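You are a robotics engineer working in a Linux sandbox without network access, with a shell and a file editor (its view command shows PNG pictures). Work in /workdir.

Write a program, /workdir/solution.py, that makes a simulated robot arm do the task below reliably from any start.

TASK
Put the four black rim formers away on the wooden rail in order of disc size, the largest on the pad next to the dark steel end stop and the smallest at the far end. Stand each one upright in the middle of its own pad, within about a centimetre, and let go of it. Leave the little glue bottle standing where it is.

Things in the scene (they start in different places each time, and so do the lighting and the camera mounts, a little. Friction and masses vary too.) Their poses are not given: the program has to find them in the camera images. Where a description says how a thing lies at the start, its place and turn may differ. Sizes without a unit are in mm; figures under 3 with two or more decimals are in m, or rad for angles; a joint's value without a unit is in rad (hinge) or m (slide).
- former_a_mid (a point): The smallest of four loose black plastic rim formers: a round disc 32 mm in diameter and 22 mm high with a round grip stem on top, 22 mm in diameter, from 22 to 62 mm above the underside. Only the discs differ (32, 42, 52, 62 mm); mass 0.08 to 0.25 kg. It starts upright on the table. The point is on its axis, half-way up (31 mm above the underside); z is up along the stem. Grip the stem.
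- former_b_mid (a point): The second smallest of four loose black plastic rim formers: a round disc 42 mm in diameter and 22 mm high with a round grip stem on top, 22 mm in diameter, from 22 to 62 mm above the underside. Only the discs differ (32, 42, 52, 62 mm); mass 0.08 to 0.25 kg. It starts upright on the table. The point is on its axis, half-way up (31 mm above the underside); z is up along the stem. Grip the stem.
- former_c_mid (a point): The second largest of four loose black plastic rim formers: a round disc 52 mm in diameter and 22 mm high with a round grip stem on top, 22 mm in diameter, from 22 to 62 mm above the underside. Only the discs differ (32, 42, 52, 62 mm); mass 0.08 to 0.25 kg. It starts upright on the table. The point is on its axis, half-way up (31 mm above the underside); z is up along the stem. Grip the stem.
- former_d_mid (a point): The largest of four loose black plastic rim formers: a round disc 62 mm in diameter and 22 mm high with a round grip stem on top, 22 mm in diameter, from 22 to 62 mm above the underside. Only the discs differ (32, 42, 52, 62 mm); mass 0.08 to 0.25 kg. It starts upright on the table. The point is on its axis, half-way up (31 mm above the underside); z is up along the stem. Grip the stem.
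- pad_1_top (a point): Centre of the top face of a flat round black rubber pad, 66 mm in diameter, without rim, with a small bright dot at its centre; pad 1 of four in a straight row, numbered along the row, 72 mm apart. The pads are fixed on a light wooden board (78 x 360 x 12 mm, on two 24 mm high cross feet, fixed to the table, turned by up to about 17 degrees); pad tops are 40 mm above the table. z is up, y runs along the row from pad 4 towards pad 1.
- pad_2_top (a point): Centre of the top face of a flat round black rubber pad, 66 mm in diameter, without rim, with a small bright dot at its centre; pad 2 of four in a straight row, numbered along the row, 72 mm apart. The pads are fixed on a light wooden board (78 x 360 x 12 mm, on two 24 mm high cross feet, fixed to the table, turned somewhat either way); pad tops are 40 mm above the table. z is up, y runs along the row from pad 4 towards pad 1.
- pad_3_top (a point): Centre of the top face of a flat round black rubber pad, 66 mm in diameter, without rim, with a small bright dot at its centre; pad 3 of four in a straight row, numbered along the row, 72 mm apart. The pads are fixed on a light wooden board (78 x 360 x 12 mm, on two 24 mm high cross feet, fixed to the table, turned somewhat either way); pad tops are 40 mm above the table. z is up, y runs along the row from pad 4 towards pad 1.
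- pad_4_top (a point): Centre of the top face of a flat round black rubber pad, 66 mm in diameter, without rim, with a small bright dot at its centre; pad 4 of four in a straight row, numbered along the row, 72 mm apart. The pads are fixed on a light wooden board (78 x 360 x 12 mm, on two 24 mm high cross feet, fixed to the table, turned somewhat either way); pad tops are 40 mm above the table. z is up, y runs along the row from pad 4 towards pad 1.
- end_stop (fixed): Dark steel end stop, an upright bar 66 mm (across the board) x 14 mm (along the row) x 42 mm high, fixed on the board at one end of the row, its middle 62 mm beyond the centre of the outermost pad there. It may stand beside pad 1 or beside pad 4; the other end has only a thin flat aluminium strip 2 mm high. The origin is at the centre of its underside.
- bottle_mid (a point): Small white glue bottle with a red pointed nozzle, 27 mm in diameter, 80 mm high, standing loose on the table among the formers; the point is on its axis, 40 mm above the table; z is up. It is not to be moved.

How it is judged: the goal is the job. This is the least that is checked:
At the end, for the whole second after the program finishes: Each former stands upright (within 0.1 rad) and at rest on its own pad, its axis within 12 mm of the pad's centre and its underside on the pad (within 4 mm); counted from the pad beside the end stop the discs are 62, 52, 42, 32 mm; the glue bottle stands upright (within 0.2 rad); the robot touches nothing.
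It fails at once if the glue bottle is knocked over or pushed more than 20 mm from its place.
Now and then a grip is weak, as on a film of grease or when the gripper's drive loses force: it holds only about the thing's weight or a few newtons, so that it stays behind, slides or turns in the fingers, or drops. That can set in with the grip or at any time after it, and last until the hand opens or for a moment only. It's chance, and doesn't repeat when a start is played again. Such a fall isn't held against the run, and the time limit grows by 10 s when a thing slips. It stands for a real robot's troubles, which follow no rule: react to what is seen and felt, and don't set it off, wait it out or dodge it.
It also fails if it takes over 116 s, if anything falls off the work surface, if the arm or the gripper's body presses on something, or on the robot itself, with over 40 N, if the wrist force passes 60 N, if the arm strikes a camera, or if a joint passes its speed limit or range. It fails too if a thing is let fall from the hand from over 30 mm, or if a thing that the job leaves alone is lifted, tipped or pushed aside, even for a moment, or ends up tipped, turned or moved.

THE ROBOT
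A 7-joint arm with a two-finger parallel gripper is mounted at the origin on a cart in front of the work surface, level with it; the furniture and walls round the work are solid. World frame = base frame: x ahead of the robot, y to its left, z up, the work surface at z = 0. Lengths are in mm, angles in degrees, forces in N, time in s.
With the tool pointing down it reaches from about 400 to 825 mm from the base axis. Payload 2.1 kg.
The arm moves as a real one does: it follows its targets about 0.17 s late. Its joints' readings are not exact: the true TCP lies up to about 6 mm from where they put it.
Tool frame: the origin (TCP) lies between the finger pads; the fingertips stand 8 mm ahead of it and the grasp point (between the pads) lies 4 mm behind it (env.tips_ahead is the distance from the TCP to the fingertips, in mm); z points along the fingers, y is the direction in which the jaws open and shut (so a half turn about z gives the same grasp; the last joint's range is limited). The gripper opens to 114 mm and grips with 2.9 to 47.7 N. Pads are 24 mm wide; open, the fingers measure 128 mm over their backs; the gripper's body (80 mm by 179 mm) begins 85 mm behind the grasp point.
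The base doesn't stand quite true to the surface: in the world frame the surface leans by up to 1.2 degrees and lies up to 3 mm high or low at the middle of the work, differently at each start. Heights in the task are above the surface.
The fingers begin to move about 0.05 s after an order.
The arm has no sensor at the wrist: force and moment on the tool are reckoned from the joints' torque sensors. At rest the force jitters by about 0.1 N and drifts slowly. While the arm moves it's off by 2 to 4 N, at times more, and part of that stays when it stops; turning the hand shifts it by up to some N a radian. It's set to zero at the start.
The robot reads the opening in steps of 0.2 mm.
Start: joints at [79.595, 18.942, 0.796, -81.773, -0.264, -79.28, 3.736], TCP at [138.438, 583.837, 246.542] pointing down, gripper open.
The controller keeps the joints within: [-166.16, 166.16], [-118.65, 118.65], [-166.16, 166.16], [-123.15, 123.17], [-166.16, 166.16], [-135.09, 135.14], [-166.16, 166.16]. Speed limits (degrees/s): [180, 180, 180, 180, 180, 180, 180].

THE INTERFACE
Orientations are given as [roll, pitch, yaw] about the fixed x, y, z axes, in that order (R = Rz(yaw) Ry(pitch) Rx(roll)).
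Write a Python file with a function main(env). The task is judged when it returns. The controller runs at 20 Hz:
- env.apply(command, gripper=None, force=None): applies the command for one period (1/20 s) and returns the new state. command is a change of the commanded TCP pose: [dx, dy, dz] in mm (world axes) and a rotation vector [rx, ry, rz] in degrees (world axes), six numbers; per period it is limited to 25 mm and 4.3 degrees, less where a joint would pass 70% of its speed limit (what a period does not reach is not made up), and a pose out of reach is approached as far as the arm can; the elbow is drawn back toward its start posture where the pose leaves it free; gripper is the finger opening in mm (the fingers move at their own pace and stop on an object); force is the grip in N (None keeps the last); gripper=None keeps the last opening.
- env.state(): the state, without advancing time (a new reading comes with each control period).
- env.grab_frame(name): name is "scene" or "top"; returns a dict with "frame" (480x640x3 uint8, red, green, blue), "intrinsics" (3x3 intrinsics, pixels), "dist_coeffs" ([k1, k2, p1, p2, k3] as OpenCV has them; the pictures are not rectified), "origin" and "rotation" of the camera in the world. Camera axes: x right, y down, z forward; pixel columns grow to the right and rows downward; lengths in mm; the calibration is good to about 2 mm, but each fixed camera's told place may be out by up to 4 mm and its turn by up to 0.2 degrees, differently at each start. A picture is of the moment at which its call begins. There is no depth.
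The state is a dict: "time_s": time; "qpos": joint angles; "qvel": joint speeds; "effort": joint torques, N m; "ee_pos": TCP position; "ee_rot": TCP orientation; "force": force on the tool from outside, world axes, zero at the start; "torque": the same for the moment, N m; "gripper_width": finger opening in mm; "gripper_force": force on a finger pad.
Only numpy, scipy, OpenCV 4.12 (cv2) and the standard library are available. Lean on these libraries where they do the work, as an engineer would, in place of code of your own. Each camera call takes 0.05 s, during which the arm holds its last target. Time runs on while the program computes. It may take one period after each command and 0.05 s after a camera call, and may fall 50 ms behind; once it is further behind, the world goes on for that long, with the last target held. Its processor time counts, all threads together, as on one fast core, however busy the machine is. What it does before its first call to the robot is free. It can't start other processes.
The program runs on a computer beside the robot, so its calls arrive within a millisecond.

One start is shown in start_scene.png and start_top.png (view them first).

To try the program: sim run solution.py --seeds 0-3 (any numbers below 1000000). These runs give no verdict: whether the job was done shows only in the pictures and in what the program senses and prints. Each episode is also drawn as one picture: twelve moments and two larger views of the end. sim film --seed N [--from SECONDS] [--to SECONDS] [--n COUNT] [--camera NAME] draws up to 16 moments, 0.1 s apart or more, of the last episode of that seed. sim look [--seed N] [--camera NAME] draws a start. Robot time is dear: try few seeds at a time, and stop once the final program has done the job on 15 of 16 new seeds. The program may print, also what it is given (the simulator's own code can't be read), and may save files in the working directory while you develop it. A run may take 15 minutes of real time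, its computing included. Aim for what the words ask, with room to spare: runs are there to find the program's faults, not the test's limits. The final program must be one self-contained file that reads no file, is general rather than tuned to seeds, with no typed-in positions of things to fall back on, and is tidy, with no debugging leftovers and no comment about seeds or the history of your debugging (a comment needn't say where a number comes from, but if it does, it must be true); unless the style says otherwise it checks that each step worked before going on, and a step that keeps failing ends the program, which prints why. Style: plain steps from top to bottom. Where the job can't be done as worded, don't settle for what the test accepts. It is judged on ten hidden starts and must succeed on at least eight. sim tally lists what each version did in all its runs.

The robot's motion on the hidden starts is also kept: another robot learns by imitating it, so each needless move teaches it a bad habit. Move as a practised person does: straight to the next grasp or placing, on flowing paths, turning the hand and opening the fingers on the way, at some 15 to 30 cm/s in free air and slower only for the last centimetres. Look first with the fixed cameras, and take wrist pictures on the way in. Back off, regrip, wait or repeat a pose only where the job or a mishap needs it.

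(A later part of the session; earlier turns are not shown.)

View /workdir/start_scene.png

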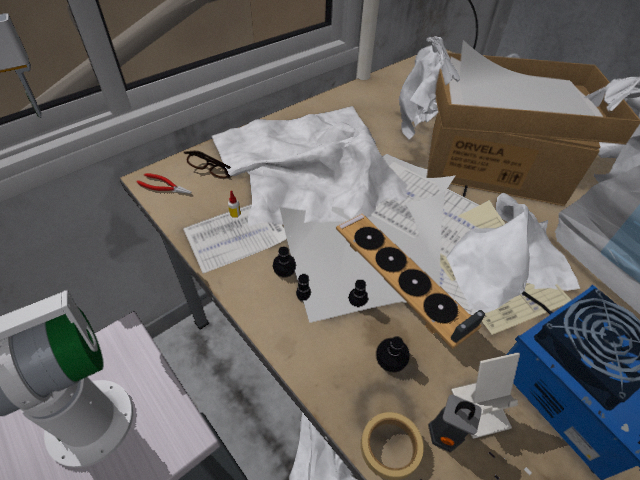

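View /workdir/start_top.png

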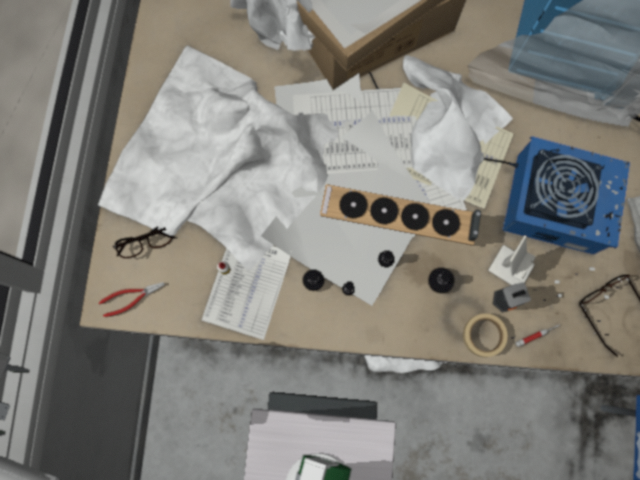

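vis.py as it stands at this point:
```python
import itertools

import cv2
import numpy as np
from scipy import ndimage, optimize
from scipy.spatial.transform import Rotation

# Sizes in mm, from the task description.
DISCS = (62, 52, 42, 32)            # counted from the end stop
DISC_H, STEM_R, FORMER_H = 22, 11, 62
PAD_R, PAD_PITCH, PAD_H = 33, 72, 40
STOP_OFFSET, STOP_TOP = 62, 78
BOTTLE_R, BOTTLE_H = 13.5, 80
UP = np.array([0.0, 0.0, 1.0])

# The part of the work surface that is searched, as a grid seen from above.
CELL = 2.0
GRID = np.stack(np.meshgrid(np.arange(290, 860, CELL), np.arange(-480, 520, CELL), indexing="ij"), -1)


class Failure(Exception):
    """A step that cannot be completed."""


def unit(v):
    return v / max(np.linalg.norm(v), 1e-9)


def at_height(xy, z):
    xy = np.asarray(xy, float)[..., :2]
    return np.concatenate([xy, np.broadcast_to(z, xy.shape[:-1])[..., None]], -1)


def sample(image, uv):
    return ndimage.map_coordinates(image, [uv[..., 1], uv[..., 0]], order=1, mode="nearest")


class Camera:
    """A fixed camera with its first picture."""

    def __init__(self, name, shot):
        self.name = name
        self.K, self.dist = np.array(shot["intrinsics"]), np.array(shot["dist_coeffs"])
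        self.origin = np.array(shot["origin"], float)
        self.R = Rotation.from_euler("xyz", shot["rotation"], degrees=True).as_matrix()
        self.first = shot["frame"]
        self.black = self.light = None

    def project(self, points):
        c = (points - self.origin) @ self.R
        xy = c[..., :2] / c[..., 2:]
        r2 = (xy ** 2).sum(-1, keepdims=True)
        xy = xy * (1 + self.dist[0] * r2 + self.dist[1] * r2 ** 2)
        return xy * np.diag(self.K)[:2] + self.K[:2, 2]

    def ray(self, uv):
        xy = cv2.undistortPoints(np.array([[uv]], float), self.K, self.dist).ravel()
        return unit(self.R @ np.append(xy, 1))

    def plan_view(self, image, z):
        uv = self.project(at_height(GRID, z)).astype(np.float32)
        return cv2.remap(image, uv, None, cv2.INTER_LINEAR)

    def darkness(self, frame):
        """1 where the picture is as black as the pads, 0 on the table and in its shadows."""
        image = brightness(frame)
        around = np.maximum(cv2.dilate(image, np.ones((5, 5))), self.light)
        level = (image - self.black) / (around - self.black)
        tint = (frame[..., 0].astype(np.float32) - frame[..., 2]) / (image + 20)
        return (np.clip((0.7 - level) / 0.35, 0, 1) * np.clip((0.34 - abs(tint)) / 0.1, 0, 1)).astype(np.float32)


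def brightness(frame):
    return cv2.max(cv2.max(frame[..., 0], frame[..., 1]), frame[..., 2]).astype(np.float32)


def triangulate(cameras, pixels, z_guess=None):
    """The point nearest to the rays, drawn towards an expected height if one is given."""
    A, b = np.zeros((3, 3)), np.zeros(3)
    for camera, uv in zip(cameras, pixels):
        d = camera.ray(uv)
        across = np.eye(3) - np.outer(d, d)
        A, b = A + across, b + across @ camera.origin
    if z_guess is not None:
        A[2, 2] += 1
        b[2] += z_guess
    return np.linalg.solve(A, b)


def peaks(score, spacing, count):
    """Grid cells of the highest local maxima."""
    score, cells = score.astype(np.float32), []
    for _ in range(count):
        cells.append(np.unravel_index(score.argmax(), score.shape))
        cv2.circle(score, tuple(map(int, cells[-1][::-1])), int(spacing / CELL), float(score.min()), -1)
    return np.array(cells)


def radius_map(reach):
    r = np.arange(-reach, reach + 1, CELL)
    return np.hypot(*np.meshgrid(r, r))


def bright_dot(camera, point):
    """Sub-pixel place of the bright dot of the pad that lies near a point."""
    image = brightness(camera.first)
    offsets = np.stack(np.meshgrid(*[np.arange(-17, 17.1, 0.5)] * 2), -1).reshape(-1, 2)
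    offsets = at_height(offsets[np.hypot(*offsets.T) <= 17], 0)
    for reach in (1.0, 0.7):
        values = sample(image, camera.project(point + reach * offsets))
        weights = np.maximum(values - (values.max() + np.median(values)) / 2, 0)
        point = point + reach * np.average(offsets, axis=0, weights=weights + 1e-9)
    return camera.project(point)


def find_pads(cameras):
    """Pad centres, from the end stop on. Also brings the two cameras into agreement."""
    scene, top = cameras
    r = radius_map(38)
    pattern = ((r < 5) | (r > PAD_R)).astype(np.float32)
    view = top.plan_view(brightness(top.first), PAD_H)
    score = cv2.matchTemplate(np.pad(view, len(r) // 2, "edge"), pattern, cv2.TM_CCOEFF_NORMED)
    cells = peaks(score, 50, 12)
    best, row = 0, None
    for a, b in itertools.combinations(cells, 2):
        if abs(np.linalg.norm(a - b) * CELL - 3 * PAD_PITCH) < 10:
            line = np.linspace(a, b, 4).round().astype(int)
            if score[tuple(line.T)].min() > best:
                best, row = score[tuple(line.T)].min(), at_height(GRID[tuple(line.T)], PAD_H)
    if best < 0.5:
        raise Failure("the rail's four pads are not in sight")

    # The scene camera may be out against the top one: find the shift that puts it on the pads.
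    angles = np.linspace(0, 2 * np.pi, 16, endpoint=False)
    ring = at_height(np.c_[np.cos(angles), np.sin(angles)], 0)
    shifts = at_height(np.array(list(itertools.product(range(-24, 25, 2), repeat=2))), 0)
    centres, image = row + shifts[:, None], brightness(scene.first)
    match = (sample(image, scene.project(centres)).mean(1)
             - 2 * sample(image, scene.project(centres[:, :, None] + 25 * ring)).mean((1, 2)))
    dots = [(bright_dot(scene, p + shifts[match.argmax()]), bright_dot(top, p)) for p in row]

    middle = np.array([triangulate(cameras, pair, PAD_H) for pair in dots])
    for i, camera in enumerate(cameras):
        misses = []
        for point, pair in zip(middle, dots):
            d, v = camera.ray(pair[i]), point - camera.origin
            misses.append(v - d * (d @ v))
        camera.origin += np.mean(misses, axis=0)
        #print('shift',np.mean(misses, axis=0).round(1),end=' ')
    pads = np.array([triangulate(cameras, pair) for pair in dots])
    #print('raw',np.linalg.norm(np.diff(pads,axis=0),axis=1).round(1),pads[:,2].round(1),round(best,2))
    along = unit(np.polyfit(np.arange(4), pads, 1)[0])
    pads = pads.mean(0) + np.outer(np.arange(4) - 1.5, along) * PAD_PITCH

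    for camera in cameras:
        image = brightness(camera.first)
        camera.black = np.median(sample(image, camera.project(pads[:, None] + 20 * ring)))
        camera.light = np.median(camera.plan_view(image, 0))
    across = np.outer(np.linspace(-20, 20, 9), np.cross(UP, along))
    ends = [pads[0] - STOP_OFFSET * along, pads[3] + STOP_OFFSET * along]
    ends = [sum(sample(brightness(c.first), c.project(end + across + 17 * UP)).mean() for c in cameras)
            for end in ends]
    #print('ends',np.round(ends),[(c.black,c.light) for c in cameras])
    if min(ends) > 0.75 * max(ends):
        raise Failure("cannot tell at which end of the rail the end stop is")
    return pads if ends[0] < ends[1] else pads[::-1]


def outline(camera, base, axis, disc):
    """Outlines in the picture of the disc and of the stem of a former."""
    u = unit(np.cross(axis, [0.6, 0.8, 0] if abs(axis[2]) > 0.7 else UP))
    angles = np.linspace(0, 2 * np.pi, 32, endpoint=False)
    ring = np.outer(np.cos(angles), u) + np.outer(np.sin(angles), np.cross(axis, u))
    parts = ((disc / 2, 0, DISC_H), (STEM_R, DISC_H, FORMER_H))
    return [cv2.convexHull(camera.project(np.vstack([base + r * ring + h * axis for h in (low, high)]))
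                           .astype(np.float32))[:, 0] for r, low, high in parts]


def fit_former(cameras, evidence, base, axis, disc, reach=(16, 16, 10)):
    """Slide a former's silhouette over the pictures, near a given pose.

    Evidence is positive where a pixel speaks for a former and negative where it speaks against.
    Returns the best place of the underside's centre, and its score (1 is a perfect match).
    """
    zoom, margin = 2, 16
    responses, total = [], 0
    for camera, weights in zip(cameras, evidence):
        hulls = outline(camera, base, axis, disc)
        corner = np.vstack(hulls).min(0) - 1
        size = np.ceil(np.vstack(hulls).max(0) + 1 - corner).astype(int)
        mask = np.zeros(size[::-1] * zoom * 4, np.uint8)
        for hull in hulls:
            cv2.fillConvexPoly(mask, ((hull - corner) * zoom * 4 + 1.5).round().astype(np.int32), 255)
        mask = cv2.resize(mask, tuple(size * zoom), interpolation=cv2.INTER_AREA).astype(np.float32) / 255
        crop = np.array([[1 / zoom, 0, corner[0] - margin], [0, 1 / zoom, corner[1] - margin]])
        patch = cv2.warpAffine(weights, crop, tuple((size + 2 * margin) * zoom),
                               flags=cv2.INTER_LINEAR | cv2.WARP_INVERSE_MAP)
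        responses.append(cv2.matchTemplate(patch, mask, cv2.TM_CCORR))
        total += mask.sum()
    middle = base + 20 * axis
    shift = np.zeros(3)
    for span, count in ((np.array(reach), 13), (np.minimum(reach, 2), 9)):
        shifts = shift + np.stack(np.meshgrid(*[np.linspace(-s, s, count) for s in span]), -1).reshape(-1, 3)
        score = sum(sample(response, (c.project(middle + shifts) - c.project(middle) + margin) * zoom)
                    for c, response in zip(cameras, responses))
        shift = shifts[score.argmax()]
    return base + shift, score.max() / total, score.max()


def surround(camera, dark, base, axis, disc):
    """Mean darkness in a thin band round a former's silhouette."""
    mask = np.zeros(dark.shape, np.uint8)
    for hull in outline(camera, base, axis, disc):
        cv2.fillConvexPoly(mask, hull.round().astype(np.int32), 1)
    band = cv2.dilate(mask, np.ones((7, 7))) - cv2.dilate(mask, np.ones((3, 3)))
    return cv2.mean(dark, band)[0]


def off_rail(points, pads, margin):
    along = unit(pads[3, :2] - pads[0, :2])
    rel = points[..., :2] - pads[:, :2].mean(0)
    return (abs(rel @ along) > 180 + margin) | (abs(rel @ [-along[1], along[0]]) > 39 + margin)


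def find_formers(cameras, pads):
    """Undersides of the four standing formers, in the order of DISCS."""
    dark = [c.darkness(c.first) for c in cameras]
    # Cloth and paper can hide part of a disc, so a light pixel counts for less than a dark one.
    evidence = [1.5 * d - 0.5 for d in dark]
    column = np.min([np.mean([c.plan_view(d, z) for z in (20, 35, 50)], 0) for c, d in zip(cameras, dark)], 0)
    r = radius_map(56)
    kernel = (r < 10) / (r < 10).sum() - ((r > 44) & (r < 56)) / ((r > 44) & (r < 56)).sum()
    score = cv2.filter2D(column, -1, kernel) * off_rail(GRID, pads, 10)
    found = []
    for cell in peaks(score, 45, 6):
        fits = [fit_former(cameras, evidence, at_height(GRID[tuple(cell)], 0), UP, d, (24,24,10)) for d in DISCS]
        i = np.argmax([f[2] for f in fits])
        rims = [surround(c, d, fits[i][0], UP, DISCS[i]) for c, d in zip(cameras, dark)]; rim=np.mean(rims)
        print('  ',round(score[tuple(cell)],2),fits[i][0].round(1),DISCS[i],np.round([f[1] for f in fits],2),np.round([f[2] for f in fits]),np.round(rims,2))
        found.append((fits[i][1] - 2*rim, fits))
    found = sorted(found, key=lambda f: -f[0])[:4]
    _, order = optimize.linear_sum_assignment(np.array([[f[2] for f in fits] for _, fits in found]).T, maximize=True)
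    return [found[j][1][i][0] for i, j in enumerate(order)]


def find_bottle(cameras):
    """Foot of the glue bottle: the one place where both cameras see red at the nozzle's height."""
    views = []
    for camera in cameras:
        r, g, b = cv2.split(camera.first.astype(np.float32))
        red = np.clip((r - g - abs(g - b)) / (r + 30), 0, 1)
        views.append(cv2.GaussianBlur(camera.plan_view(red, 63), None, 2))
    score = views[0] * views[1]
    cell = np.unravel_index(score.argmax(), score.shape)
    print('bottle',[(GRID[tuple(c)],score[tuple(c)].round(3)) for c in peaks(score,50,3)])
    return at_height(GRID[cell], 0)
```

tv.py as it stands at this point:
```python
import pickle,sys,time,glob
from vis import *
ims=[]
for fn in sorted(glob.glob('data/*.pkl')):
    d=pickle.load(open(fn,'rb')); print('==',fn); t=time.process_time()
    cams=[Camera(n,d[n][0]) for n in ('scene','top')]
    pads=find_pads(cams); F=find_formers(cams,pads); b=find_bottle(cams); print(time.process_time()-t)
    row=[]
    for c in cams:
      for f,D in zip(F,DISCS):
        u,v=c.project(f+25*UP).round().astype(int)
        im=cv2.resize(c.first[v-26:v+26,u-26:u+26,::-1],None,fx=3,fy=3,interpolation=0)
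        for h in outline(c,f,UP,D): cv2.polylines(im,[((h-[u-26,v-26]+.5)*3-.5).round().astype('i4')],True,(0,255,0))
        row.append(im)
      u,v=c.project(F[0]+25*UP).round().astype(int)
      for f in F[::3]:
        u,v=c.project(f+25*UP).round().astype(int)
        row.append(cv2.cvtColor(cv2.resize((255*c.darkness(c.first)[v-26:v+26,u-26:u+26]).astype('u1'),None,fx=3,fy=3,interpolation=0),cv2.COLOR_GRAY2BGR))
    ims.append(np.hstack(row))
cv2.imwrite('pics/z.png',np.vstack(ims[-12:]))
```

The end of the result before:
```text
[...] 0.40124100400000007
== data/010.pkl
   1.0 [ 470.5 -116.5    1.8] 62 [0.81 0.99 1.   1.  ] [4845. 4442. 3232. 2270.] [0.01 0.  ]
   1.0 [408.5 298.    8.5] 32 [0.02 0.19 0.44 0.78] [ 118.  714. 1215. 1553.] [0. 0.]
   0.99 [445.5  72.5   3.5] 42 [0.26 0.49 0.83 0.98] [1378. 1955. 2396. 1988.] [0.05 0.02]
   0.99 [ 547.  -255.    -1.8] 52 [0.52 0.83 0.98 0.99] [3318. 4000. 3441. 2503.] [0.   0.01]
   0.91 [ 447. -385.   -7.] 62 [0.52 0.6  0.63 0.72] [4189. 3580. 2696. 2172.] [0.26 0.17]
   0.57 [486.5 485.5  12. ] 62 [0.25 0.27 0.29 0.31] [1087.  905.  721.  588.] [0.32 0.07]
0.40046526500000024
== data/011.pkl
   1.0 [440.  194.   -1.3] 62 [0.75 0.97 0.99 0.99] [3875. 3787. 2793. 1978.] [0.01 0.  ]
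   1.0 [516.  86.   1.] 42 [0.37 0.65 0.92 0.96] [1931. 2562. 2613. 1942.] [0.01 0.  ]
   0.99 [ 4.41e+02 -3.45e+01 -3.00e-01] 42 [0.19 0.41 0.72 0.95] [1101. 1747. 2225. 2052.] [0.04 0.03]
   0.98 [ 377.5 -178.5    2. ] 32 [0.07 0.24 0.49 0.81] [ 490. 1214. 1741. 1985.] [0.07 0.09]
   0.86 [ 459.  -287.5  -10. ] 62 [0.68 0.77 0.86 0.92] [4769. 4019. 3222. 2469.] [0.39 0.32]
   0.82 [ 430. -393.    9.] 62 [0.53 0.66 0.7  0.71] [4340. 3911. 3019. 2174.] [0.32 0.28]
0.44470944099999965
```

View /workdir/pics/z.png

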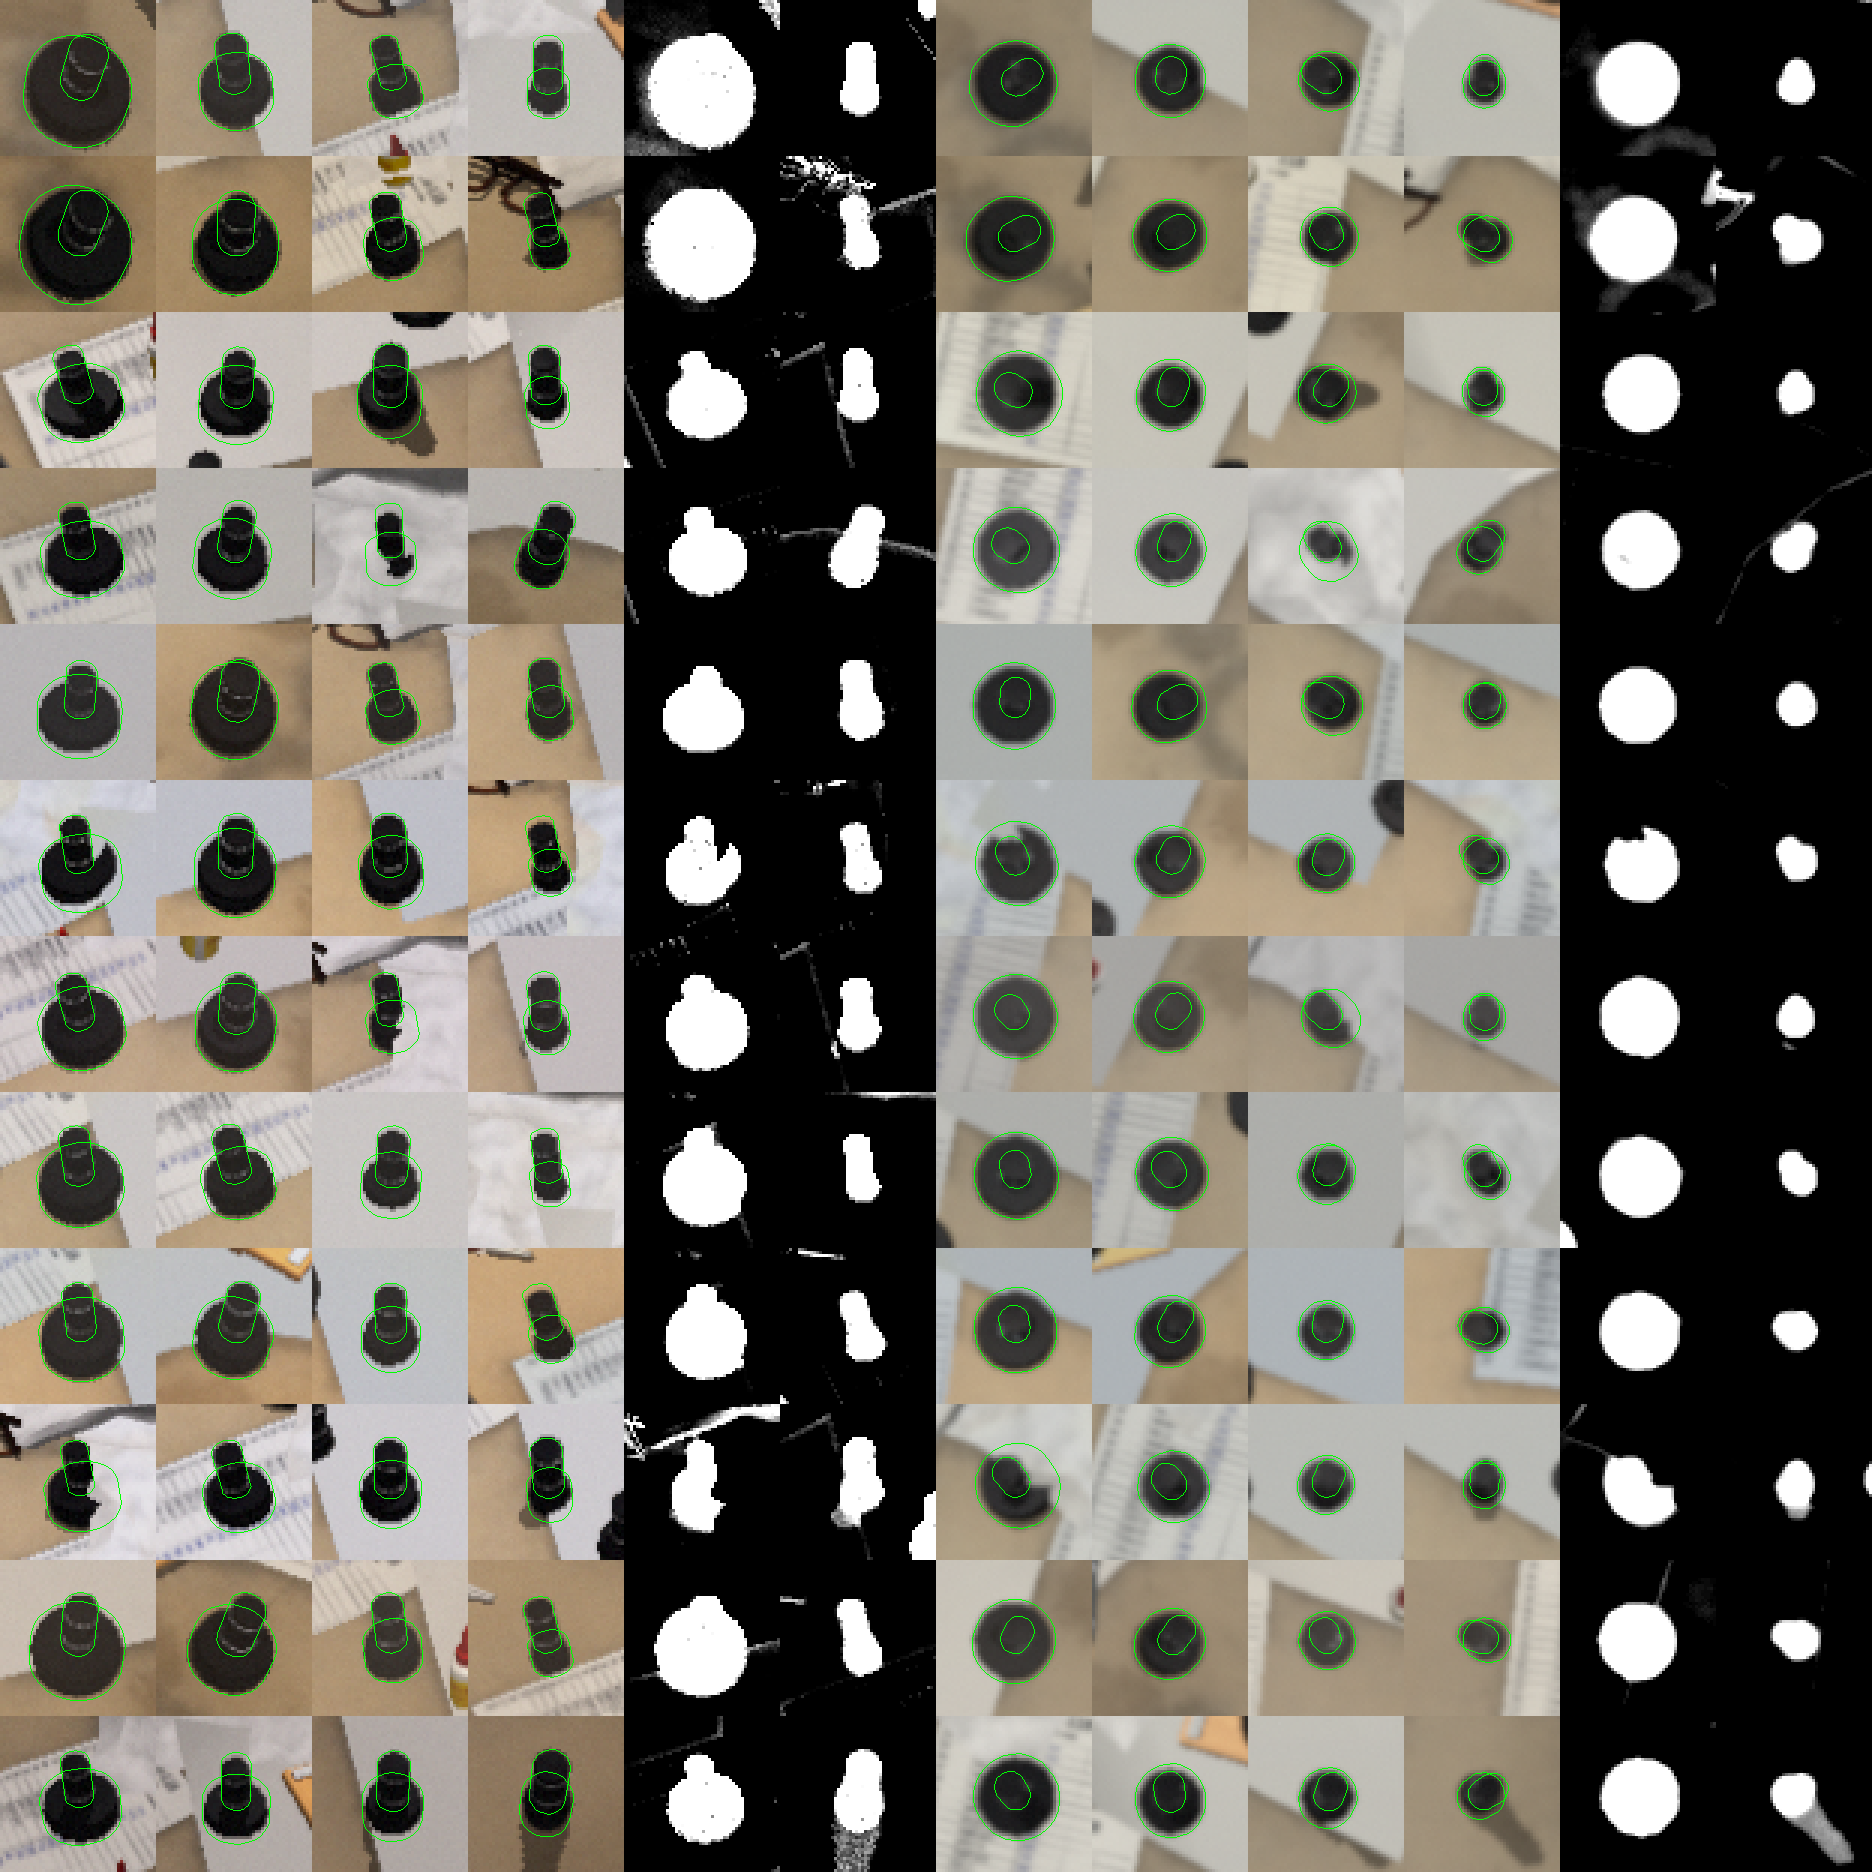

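```bash
cd /workdir; python3 - <<'E'
s=open('vis.py').read()
a=s.index('    def darkness'); b=s.index('def brightness')
s=s[:a]+'''    def classify(self, frame):
        """Two maps, 0 to 1: black as a former, and white as the cloth and paper that may cover one."""
        image, colour = brightness(frame), tint(frame)
        around = cv2.dilate(image, np.ones((5, 5)))
        level = (image - self.black) / (np.maximum(around, self.light) - self.black)
        dark = np.clip((0.7 - level) / 0.35, 0, 1) * np.clip((0.34 - abs(colour)) / 0.1, 0, 1)
        white = (1 - dark) * (colour < self.wood_tint) * (around > 0.85 * self.light)
        return dark.astype(np.float32), white.astype(np.float32)


def tint(frame):
    return (frame[..., 0].astype(np.float32) - frame[..., 2]) / (brightness(frame) + 20)


'''+s[b:]
s=s.replace("self.black = self.light = None","self.black = self.light = self.wood_tint = None")
s=s.replace('''        camera.light = np.median(camera.plan_view(image, 0))
''','''        surface = camera.plan_view(camera.first, 0)
        camera.light = float(np.median(brightness(surface)))
        camera.wood_tint = np.percentile(tint(surface)[brightness(surface) > 0.7 * camera.light], [25, 80]).mean()
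''').replace("camera.black = np.median(sample(image, camera.project(pads[:, None] + 20 * ring)))","camera.black = float(np.median(sample(image, camera.project(pads[:, None] + 20 * ring))))")
a=s.index('def outline'); b=s.index('def off_rail')
s=s[:a]+'''def outline(camera, base, axis, radius, low, high):
    """Outline in the picture of a cylinder that runs from low to high along an axis."""
    u = unit(np.cross(axis, [0.6, 0.8, 0] if abs(axis[2]) > 0.7 else UP))
    ring = radius * (np.outer(CIRCLE[:, 0], u) + np.outer(CIRCLE[:, 1], np.cross(axis, u)))
    points = np.vstack([base + ring + low * axis, base + ring + high * axis])
    return cv2.convexHull(camera.project(points).astype(np.float32))[:, 0]


def silhouette(camera, base, axis, disc, zoom):
    """Masks of a former's upper stem, of the rest of it and of a band round it, and their corner pixel."""
    parts = [(STEM_R, 34, FORMER_H), (STEM_R, DISC_H, FORMER_H), (disc / 2, 0, DISC_H),
             (STEM_R + 8, 0, FORMER_H + 6), (disc / 2 + 8, -6, DISC_H + 6)]
    hulls = [outline(camera, base, axis, *part) for part in parts]
    corner = np.vstack(hulls).min(0)
    size = np.ceil(np.vstack(hulls).max(0) - corner).astype(int) * zoom
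    canvas, masks = np.zeros(size[::-1] * 3, np.uint8), []
    for group in (hulls[:1], hulls[1:3], hulls[3:]):
        for hull in group:
            cv2.fillConvexPoly(canvas, ((hull - corner) * zoom * 3 + 1).round().astype(np.int32), 255)
        masks.append(cv2.resize(canvas, tuple(size), interpolation=cv2.INTER_AREA).astype(np.float32) / 255)
    return (masks[0], masks[1] - masks[0], masks[2] - masks[1]), corner


def mismatch_maps(dark, white):
    """What each pixel costs if it falls on the upper stem, on the rest of a former, or in the band round it."""
    return 1 - dark, 1 - dark - 0.85 * white, dark


def fit_former(cameras, costs, base, axis, disc, reach):
    """Slide a former's silhouette over the pictures, within reach of a given pose.

    Returns the best place of the underside's centre, and the mismatch there as a share of the silhouette.
    """
    zoom, margin = 2, int(0.75 * max(reach)) + 4
    responses, area = [], 0
    for camera, maps in zip(cameras, costs):
        masks, corner = silhouette(camera, base, axis, disc, zoom)
        crop = np.array([[1 / zoom, 0, corner[0] - margin], [0, 1 / zoom, corner[1] - margin]])
        size = tuple(n + 2 * margin * zoom for n in masks[0].shape[::-1])
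        patches = [cv2.warpAffine(m, crop, size, flags=cv2.INTER_LINEAR | cv2.WARP_INVERSE_MAP) for m in maps]
        responses.append(sum(cv2.matchTemplate(p, m, cv2.TM_CCORR) for p, m in zip(patches, masks)))
        area += masks[0].sum() + masks[1].sum()
    middle, shift = base + 20 * axis, np.zeros(3)
    for span, count in ((np.array(reach), 13), (np.minimum(reach, 2), 9)):
        shifts = shift + np.stack(np.meshgrid(*[np.linspace(-s, s, count) for s in span]), -1).reshape(-1, 3)
        cost = sum(sample(response, (c.project(middle + shifts) - c.project(middle) + margin) * zoom)
                   for c, response in zip(cameras, responses))
        shift = shifts[cost.argmin()]
    return base + shift, cost.min() / area


'''+s[b:]
s=s.replace("UP = np.array([0.0, 0.0, 1.0])","UP = np.array([0.0, 0.0, 1.0])\nCIRCLE = np.array([(np.cos(a), np.sin(a), 0) for a in np.linspace(0, 2 * np.pi, 32, endpoint=False)])")
s=s.replace('''    angles = np.linspace(0, 2 * np.pi, 16, endpoint=False)
    ring = at_height(np.c_[np.cos(angles), np.sin(angles)], 0)
''','').replace("25 * ring","25 * CIRCLE[::3]").replace("20 * ring","20 * CIRCLE")
a=s.index('def find_formers')
s=s[:a]+'''def find_formers(cameras, pads):
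    """Undersides of the four standing formers, in the order of DISCS."""
    classes = [c.classify(c.first) for c in cameras]
    costs = [mismatch_maps(*maps) for maps in classes]
    column = np.min([np.mean([c.plan_view(dark, z) for z in (25, 38, 50)], 0)
                     for c, (dark, _) in zip(cameras, classes)], 0)
    r = radius_map(56)
    core, ring = r < 10, (r > 44) & (r < 56)
    score = cv2.filter2D(column, -1, core / core.sum() - ring / ring.sum()) * off_rail(GRID, pads, 10)
    fits = [[fit_former(cameras, costs, at_height(GRID[tuple(cell)], 0), UP, disc, (20, 20, 10))
             for disc in DISCS] for cell in peaks(score, 48, 7)]
    mismatch = np.array([[fit[1] for fit in row] for row in fits]).T
    for row in fits: print('  ',min(row,key=lambda f:f[1])[0].round(1).tolist(),np.round([f[1] for f in row],2))
    _, chosen = optimize.linear_sum_assignment(mismatch)
    return [fits[j][i][0] for i, j in enumerate(chosen)]


def find_bottle(cameras):
    """Foot of the glue bottle: a small spot that both cameras see red at the nozzle's height."""
    views = []
    for camera in cameras:
        r, g, b = cv2.split(camera.first.astype(np.float32))
        red = np.clip((r - g - abs(g - b)) / (r + 30), 0, 1)
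        views.append(cv2.GaussianBlur(camera.plan_view(red, 63), None, 2))
    r = radius_map(30)
    spot = views[1] - cv2.dilate(views[1], ((r > 22) & (r < 30)).astype(np.uint8))
    score = views[0] * np.maximum(spot, 0)
    cell = np.unravel_index(score.argmax(), score.shape)
    print('bottle',[(GRID[tuple(c)].tolist(),round(float(score[tuple(c)]),3)) for c in peaks(score,50,2)])
    return at_height(GRID[cell], 0)
'''
open('vis.py','w').write(s)
s=open('tv.py').read()
s=s.replace("outline(c,f,UP,D)","[outline(c,f,UP,D/2,0,22),outline(c,f,UP,11,22,62)]").replace("c.darkness(c.first)","(c.classify(c.first)[0]+.4*c.classify(c.first)[1])")
open('tv.py','w').write(s)
E
OMP_NUM_THREADS=1 python3 tv.py
```

View /workdir/pics/z.png

```text
== data/000.pkl
   [442.7, 10.3, 0.0] [0.13 0.07 0.27 0.58]
   [570.0, 32.0, 1.7] [0.12 0.11 0.09 0.07]
   [461.2, 288.0, 7.0] [0.3  0.23 0.11 0.27]
   [473.7, -272.7, -8.0] [0.11 0.32 0.5  0.68]
   [441.5, -393.7, -3.0] [0.49 0.52 0.57 0.57]
   [520.0, 437.5, 12.0] [0.56 0.61 0.66 0.73]
   [693.2, -452.5, 10.3] [0.49 0.52 0.59 0.67]
bottle [([406.0, 180.0], 0.121), ([352.0, 444.0], 0.005)]
0.6348598900000001
== data/001.pkl
   [403.8, -161.5, 4.3] [0.36 0.14 0.24 0.57]
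   [456.0, -279.2, 0.0] [0.11 0.31 0.49 0.66]
   [444.3, 126.7, 2.2] [0.18 0.15 0.09 0.24]
   [482.3, 346.0, 0.5] [0.65 0.55 0.4  0.24]
   [430.0, -370.3, -5.3] [0.52 0.49 0.54 0.6 ]
   [697.3, -449.0, 10.3] [0.63 0.65 0.71 0.82]
   [775.5, -489.0, -6.3] [0.59 0.65 0.76 0.92]
bottle [([492.0, 188.0], 0.177), ([352.0, 440.0], 0.003)]
0.6476369279999998
== data/002.pkl
   [506.2, -80.8, -3.3] [0.08 0.05 0.15 0.45]
   [363.5, 215.3, 1.2] [0.03 0.13 0.4  0.51]
   [436.0, -126.3, -5.0] [0.36 0.3  0.2  0.39]
   [480.0, 42.0, -1.7] [0.24 0.21 0.16 0.11]
   [440.5, -390.2, 1.2] [0.51 0.55 0.59 0.58]
   [438.0, -432.3, -12.0] [0.55 0.54 0.64 0.69]
   [721.3, 204.5, -12.0] [0.3  0.35 0.42 0.5 ]
bottle [([434.0, 202.0], 0.168), ([346.0, 446.0], 0.003)]
0.549475701
== data/003.pkl
   [383.7, 222.7, -8.0] [0.04 0.13 0.39 0.53]
   [522.7, -94.8, -4.5] [0.07 0.04 0.13 0.42]
   [566.0, -205.0, -1.5] [0.4  0.39 0.32 0.18]
   [564.2, 229.7, -0.3] [0.13 0.13 0.12 0.13]
   [439.5, -391.3, -12.0] [0.46 0.42 0.56 0.56]
   [512.0, -390.5, -10.3] [0.39 0.42 0.43 0.5 ]
   [696.3, -456.0, 0.3] [0.47 0.51 0.59 0.67]
bottle [([430.0, 36.0], 0.141), ([342.0, 440.0], 0.003)]
0.6002222069999998
== data/004.pkl
   [555.8, -9.5, 0.2] [0.03 0.12 0.39 0.52]
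   [464.3, 298.7, 1.3] [0.46 0.37 0.16 0.26]
   [422.5, 26.0, 1.7] [0.46 0.46 0.39 0.15]
   [404.2, -228.8, 0.3] [0.35 0.13 0.29 0.59]
   [436.2, -390.8, -12.0] [0.47 0.42 0.54 0.56]
   [702.3, 217.0, -12.0] [0.29 0.34 0.4  0.48]
   [691.3, -454.0, 12.0] [0.72 0.72 0.77 0.84]
bottle [([466.0, 150.0], 0.127), ([348.0, 442.0], 0.008)]
0.5764238340000003
== data/005.pkl
   [463.3, -117.3, -3.2] [0.15 0.09 0.19 0.53]
   [418.5, -57.3, -5.3] [0.21 0.17 0.09 0.24]
   [501.7, 142.3, 0.2] [0.06 0.11 0.33 0.51]
   [479.5, 257.5, 2.7] [0.23 0.22 0.18 0.11]
   [440.0, -389.3, -12.0] [0.45 0.43 0.56 0.58]
   [714.7, 248.0, 12.0] [0.42 0.46 0.52 0.58]
   [702.0, -464.3, 12.0] [0.7  0.72 0.76 0.84]
bottle [([426.0, 56.0], 0.178), ([410.0, -392.0], 0.001)]
0.5597908820000002
== data/006.pkl
   [408.3, 137.7, 3.7] [0.05 0.2  0.46 0.63]
   [457.3, -138.3, 3.3] [0.2  0.09 0.28 0.59]
   [473.0, 15.5, 3.0] [0.2  0.16 0.11 0.1 ]
   [527.0, 286.2, 1.5] [0.25 0.19 0.13 0.21]
   [431.0, -389.5, -9.0] [0.46 0.45 0.53 0.6 ]
   [708.5, 217.7, -10.0] [0.28 0.32 0.38 0.47]
   [696.7, -459.2, 12.0] [0.69 0.7  0.74 0.85]
bottle [([484.0, -76.0], 0.105), ([346.0, 446.0], 0.003)]
0.586212593
== data/007.pkl
   [453.0, 64.3, 1.3] [0.07 0.21 0.45 0.62]
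   [534.0, -78.0, -3.3] [0.1  0.09 0.07 0.16]
   [399.0, 138.8, 2.2] [0.11 0.07 0.2  0.56]
   [567.0, 208.0, 5.3] [0.12 0.11 0.1  0.09]
   [441.5, -388.3, -2.2] [0.44 0.45 0.55 0.55]
   [703.0, 216.8, 2.0] [0.29 0.34 0.38 0.44]
   [511.7, -402.7, -3.2] [0.45 0.49 0.51 0.52]
bottle [([420.0, -196.0], 0.119), ([354.0, 436.0], 0.005)]
0.5915283559999995
== data/008.pkl
   [454.8, 69.3, 0.5] [0.08 0.2  0.45 0.61]
   [482.8, -19.2, -0.2] [0.1  0.08 0.05 0.19]
   [559.7, -168.7, 2.0] [0.14 0.08 0.18 0.51]
   [366.5, 279.5, -1.5] [0.22 0.2  0.17 0.1 ]
   [441.7, -390.3, -8.3] [0.44 0.39 0.54 0.55]
   [774.2, -489.0, 12.0] [0.62 0.69 0.78 0.87]
   [710.0, 207.0, -12.0] [0.31 0.34 0.41 0.49]
bottle [([418.0, -116.0], 0.146), ([346.0, 444.0], 0.007)]
0.6102855150000002
== data/009.pkl
   [415.7, 211.3, 0.2] [0.06 0.04 0.18 0.5 ]
   [525.7, 295.5, -1.2] [0.13 0.15 0.31 0.5 ]
   [467.3, 36.0, -1.3] [0.27 0.23 0.17 0.15]
   [477.7, -34.8, -2.0] [0.09 0.08 0.05 0.19]
   [430.3, -391.2, -8.7] [0.44 0.5  0.55 0.57]
   [709.2, 218.0, -11.5] [0.28 0.33 0.38 0.44]
   [687.7, -460.0, 12.0] [0.52 0.53 0.6  0.66]
bottle [([446.0, -232.0], 0.172), ([414.0, -392.0], 0.002)]
0.6217447620000005
== data/010.pkl
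   [471.7, -114.7, 2.8] [0.07 0.18 0.45 0.61]
   [408.5, 298.0, 8.0] [0.36 0.35 0.3  0.15]
   [445.7, 72.7, 3.0] [0.38 0.35 0.16 0.32]
   [546.7, -255.2, -1.8] [0.33 0.13 0.26 0.55]
   [446.0, -384.0, -12.0] [0.45 0.49 0.56 0.6 ]
   [524.0, 439.8, 12.0] [0.56 0.58 0.65 0.74]
   [696.7, -450.0, 12.0] [0.64 0.65 0.72 0.84]
bottle [([464.0, 8.0], 0.1), ([350.0, 446.0], 0.006)]
0.6653180429999992
== data/011.pkl
   [440.8, 195.0, -7.0] [0.03 0.14 0.41 0.53]
   [516.8, 86.5, -5.0] [0.08 0.05 0.14 0.43]
   [442.5, -33.8, -5.2] [0.18 0.14 0.09 0.25]
   [378.0, -178.5, 3.2] [0.65 0.55 0.4  0.24]
   [459.3, -290.3, -12.0] [0.45 0.54 0.64 0.71]
   [434.3, -389.7, -8.7] [0.49 0.47 0.59 0.64]
   [462.3, -456.7, -12.0] [0.52 0.54 0.63 0.75]
bottle [([402.0, 78.0], 0.148), ([406.0, -394.0], 0.002)]
0.6003258850000002
```

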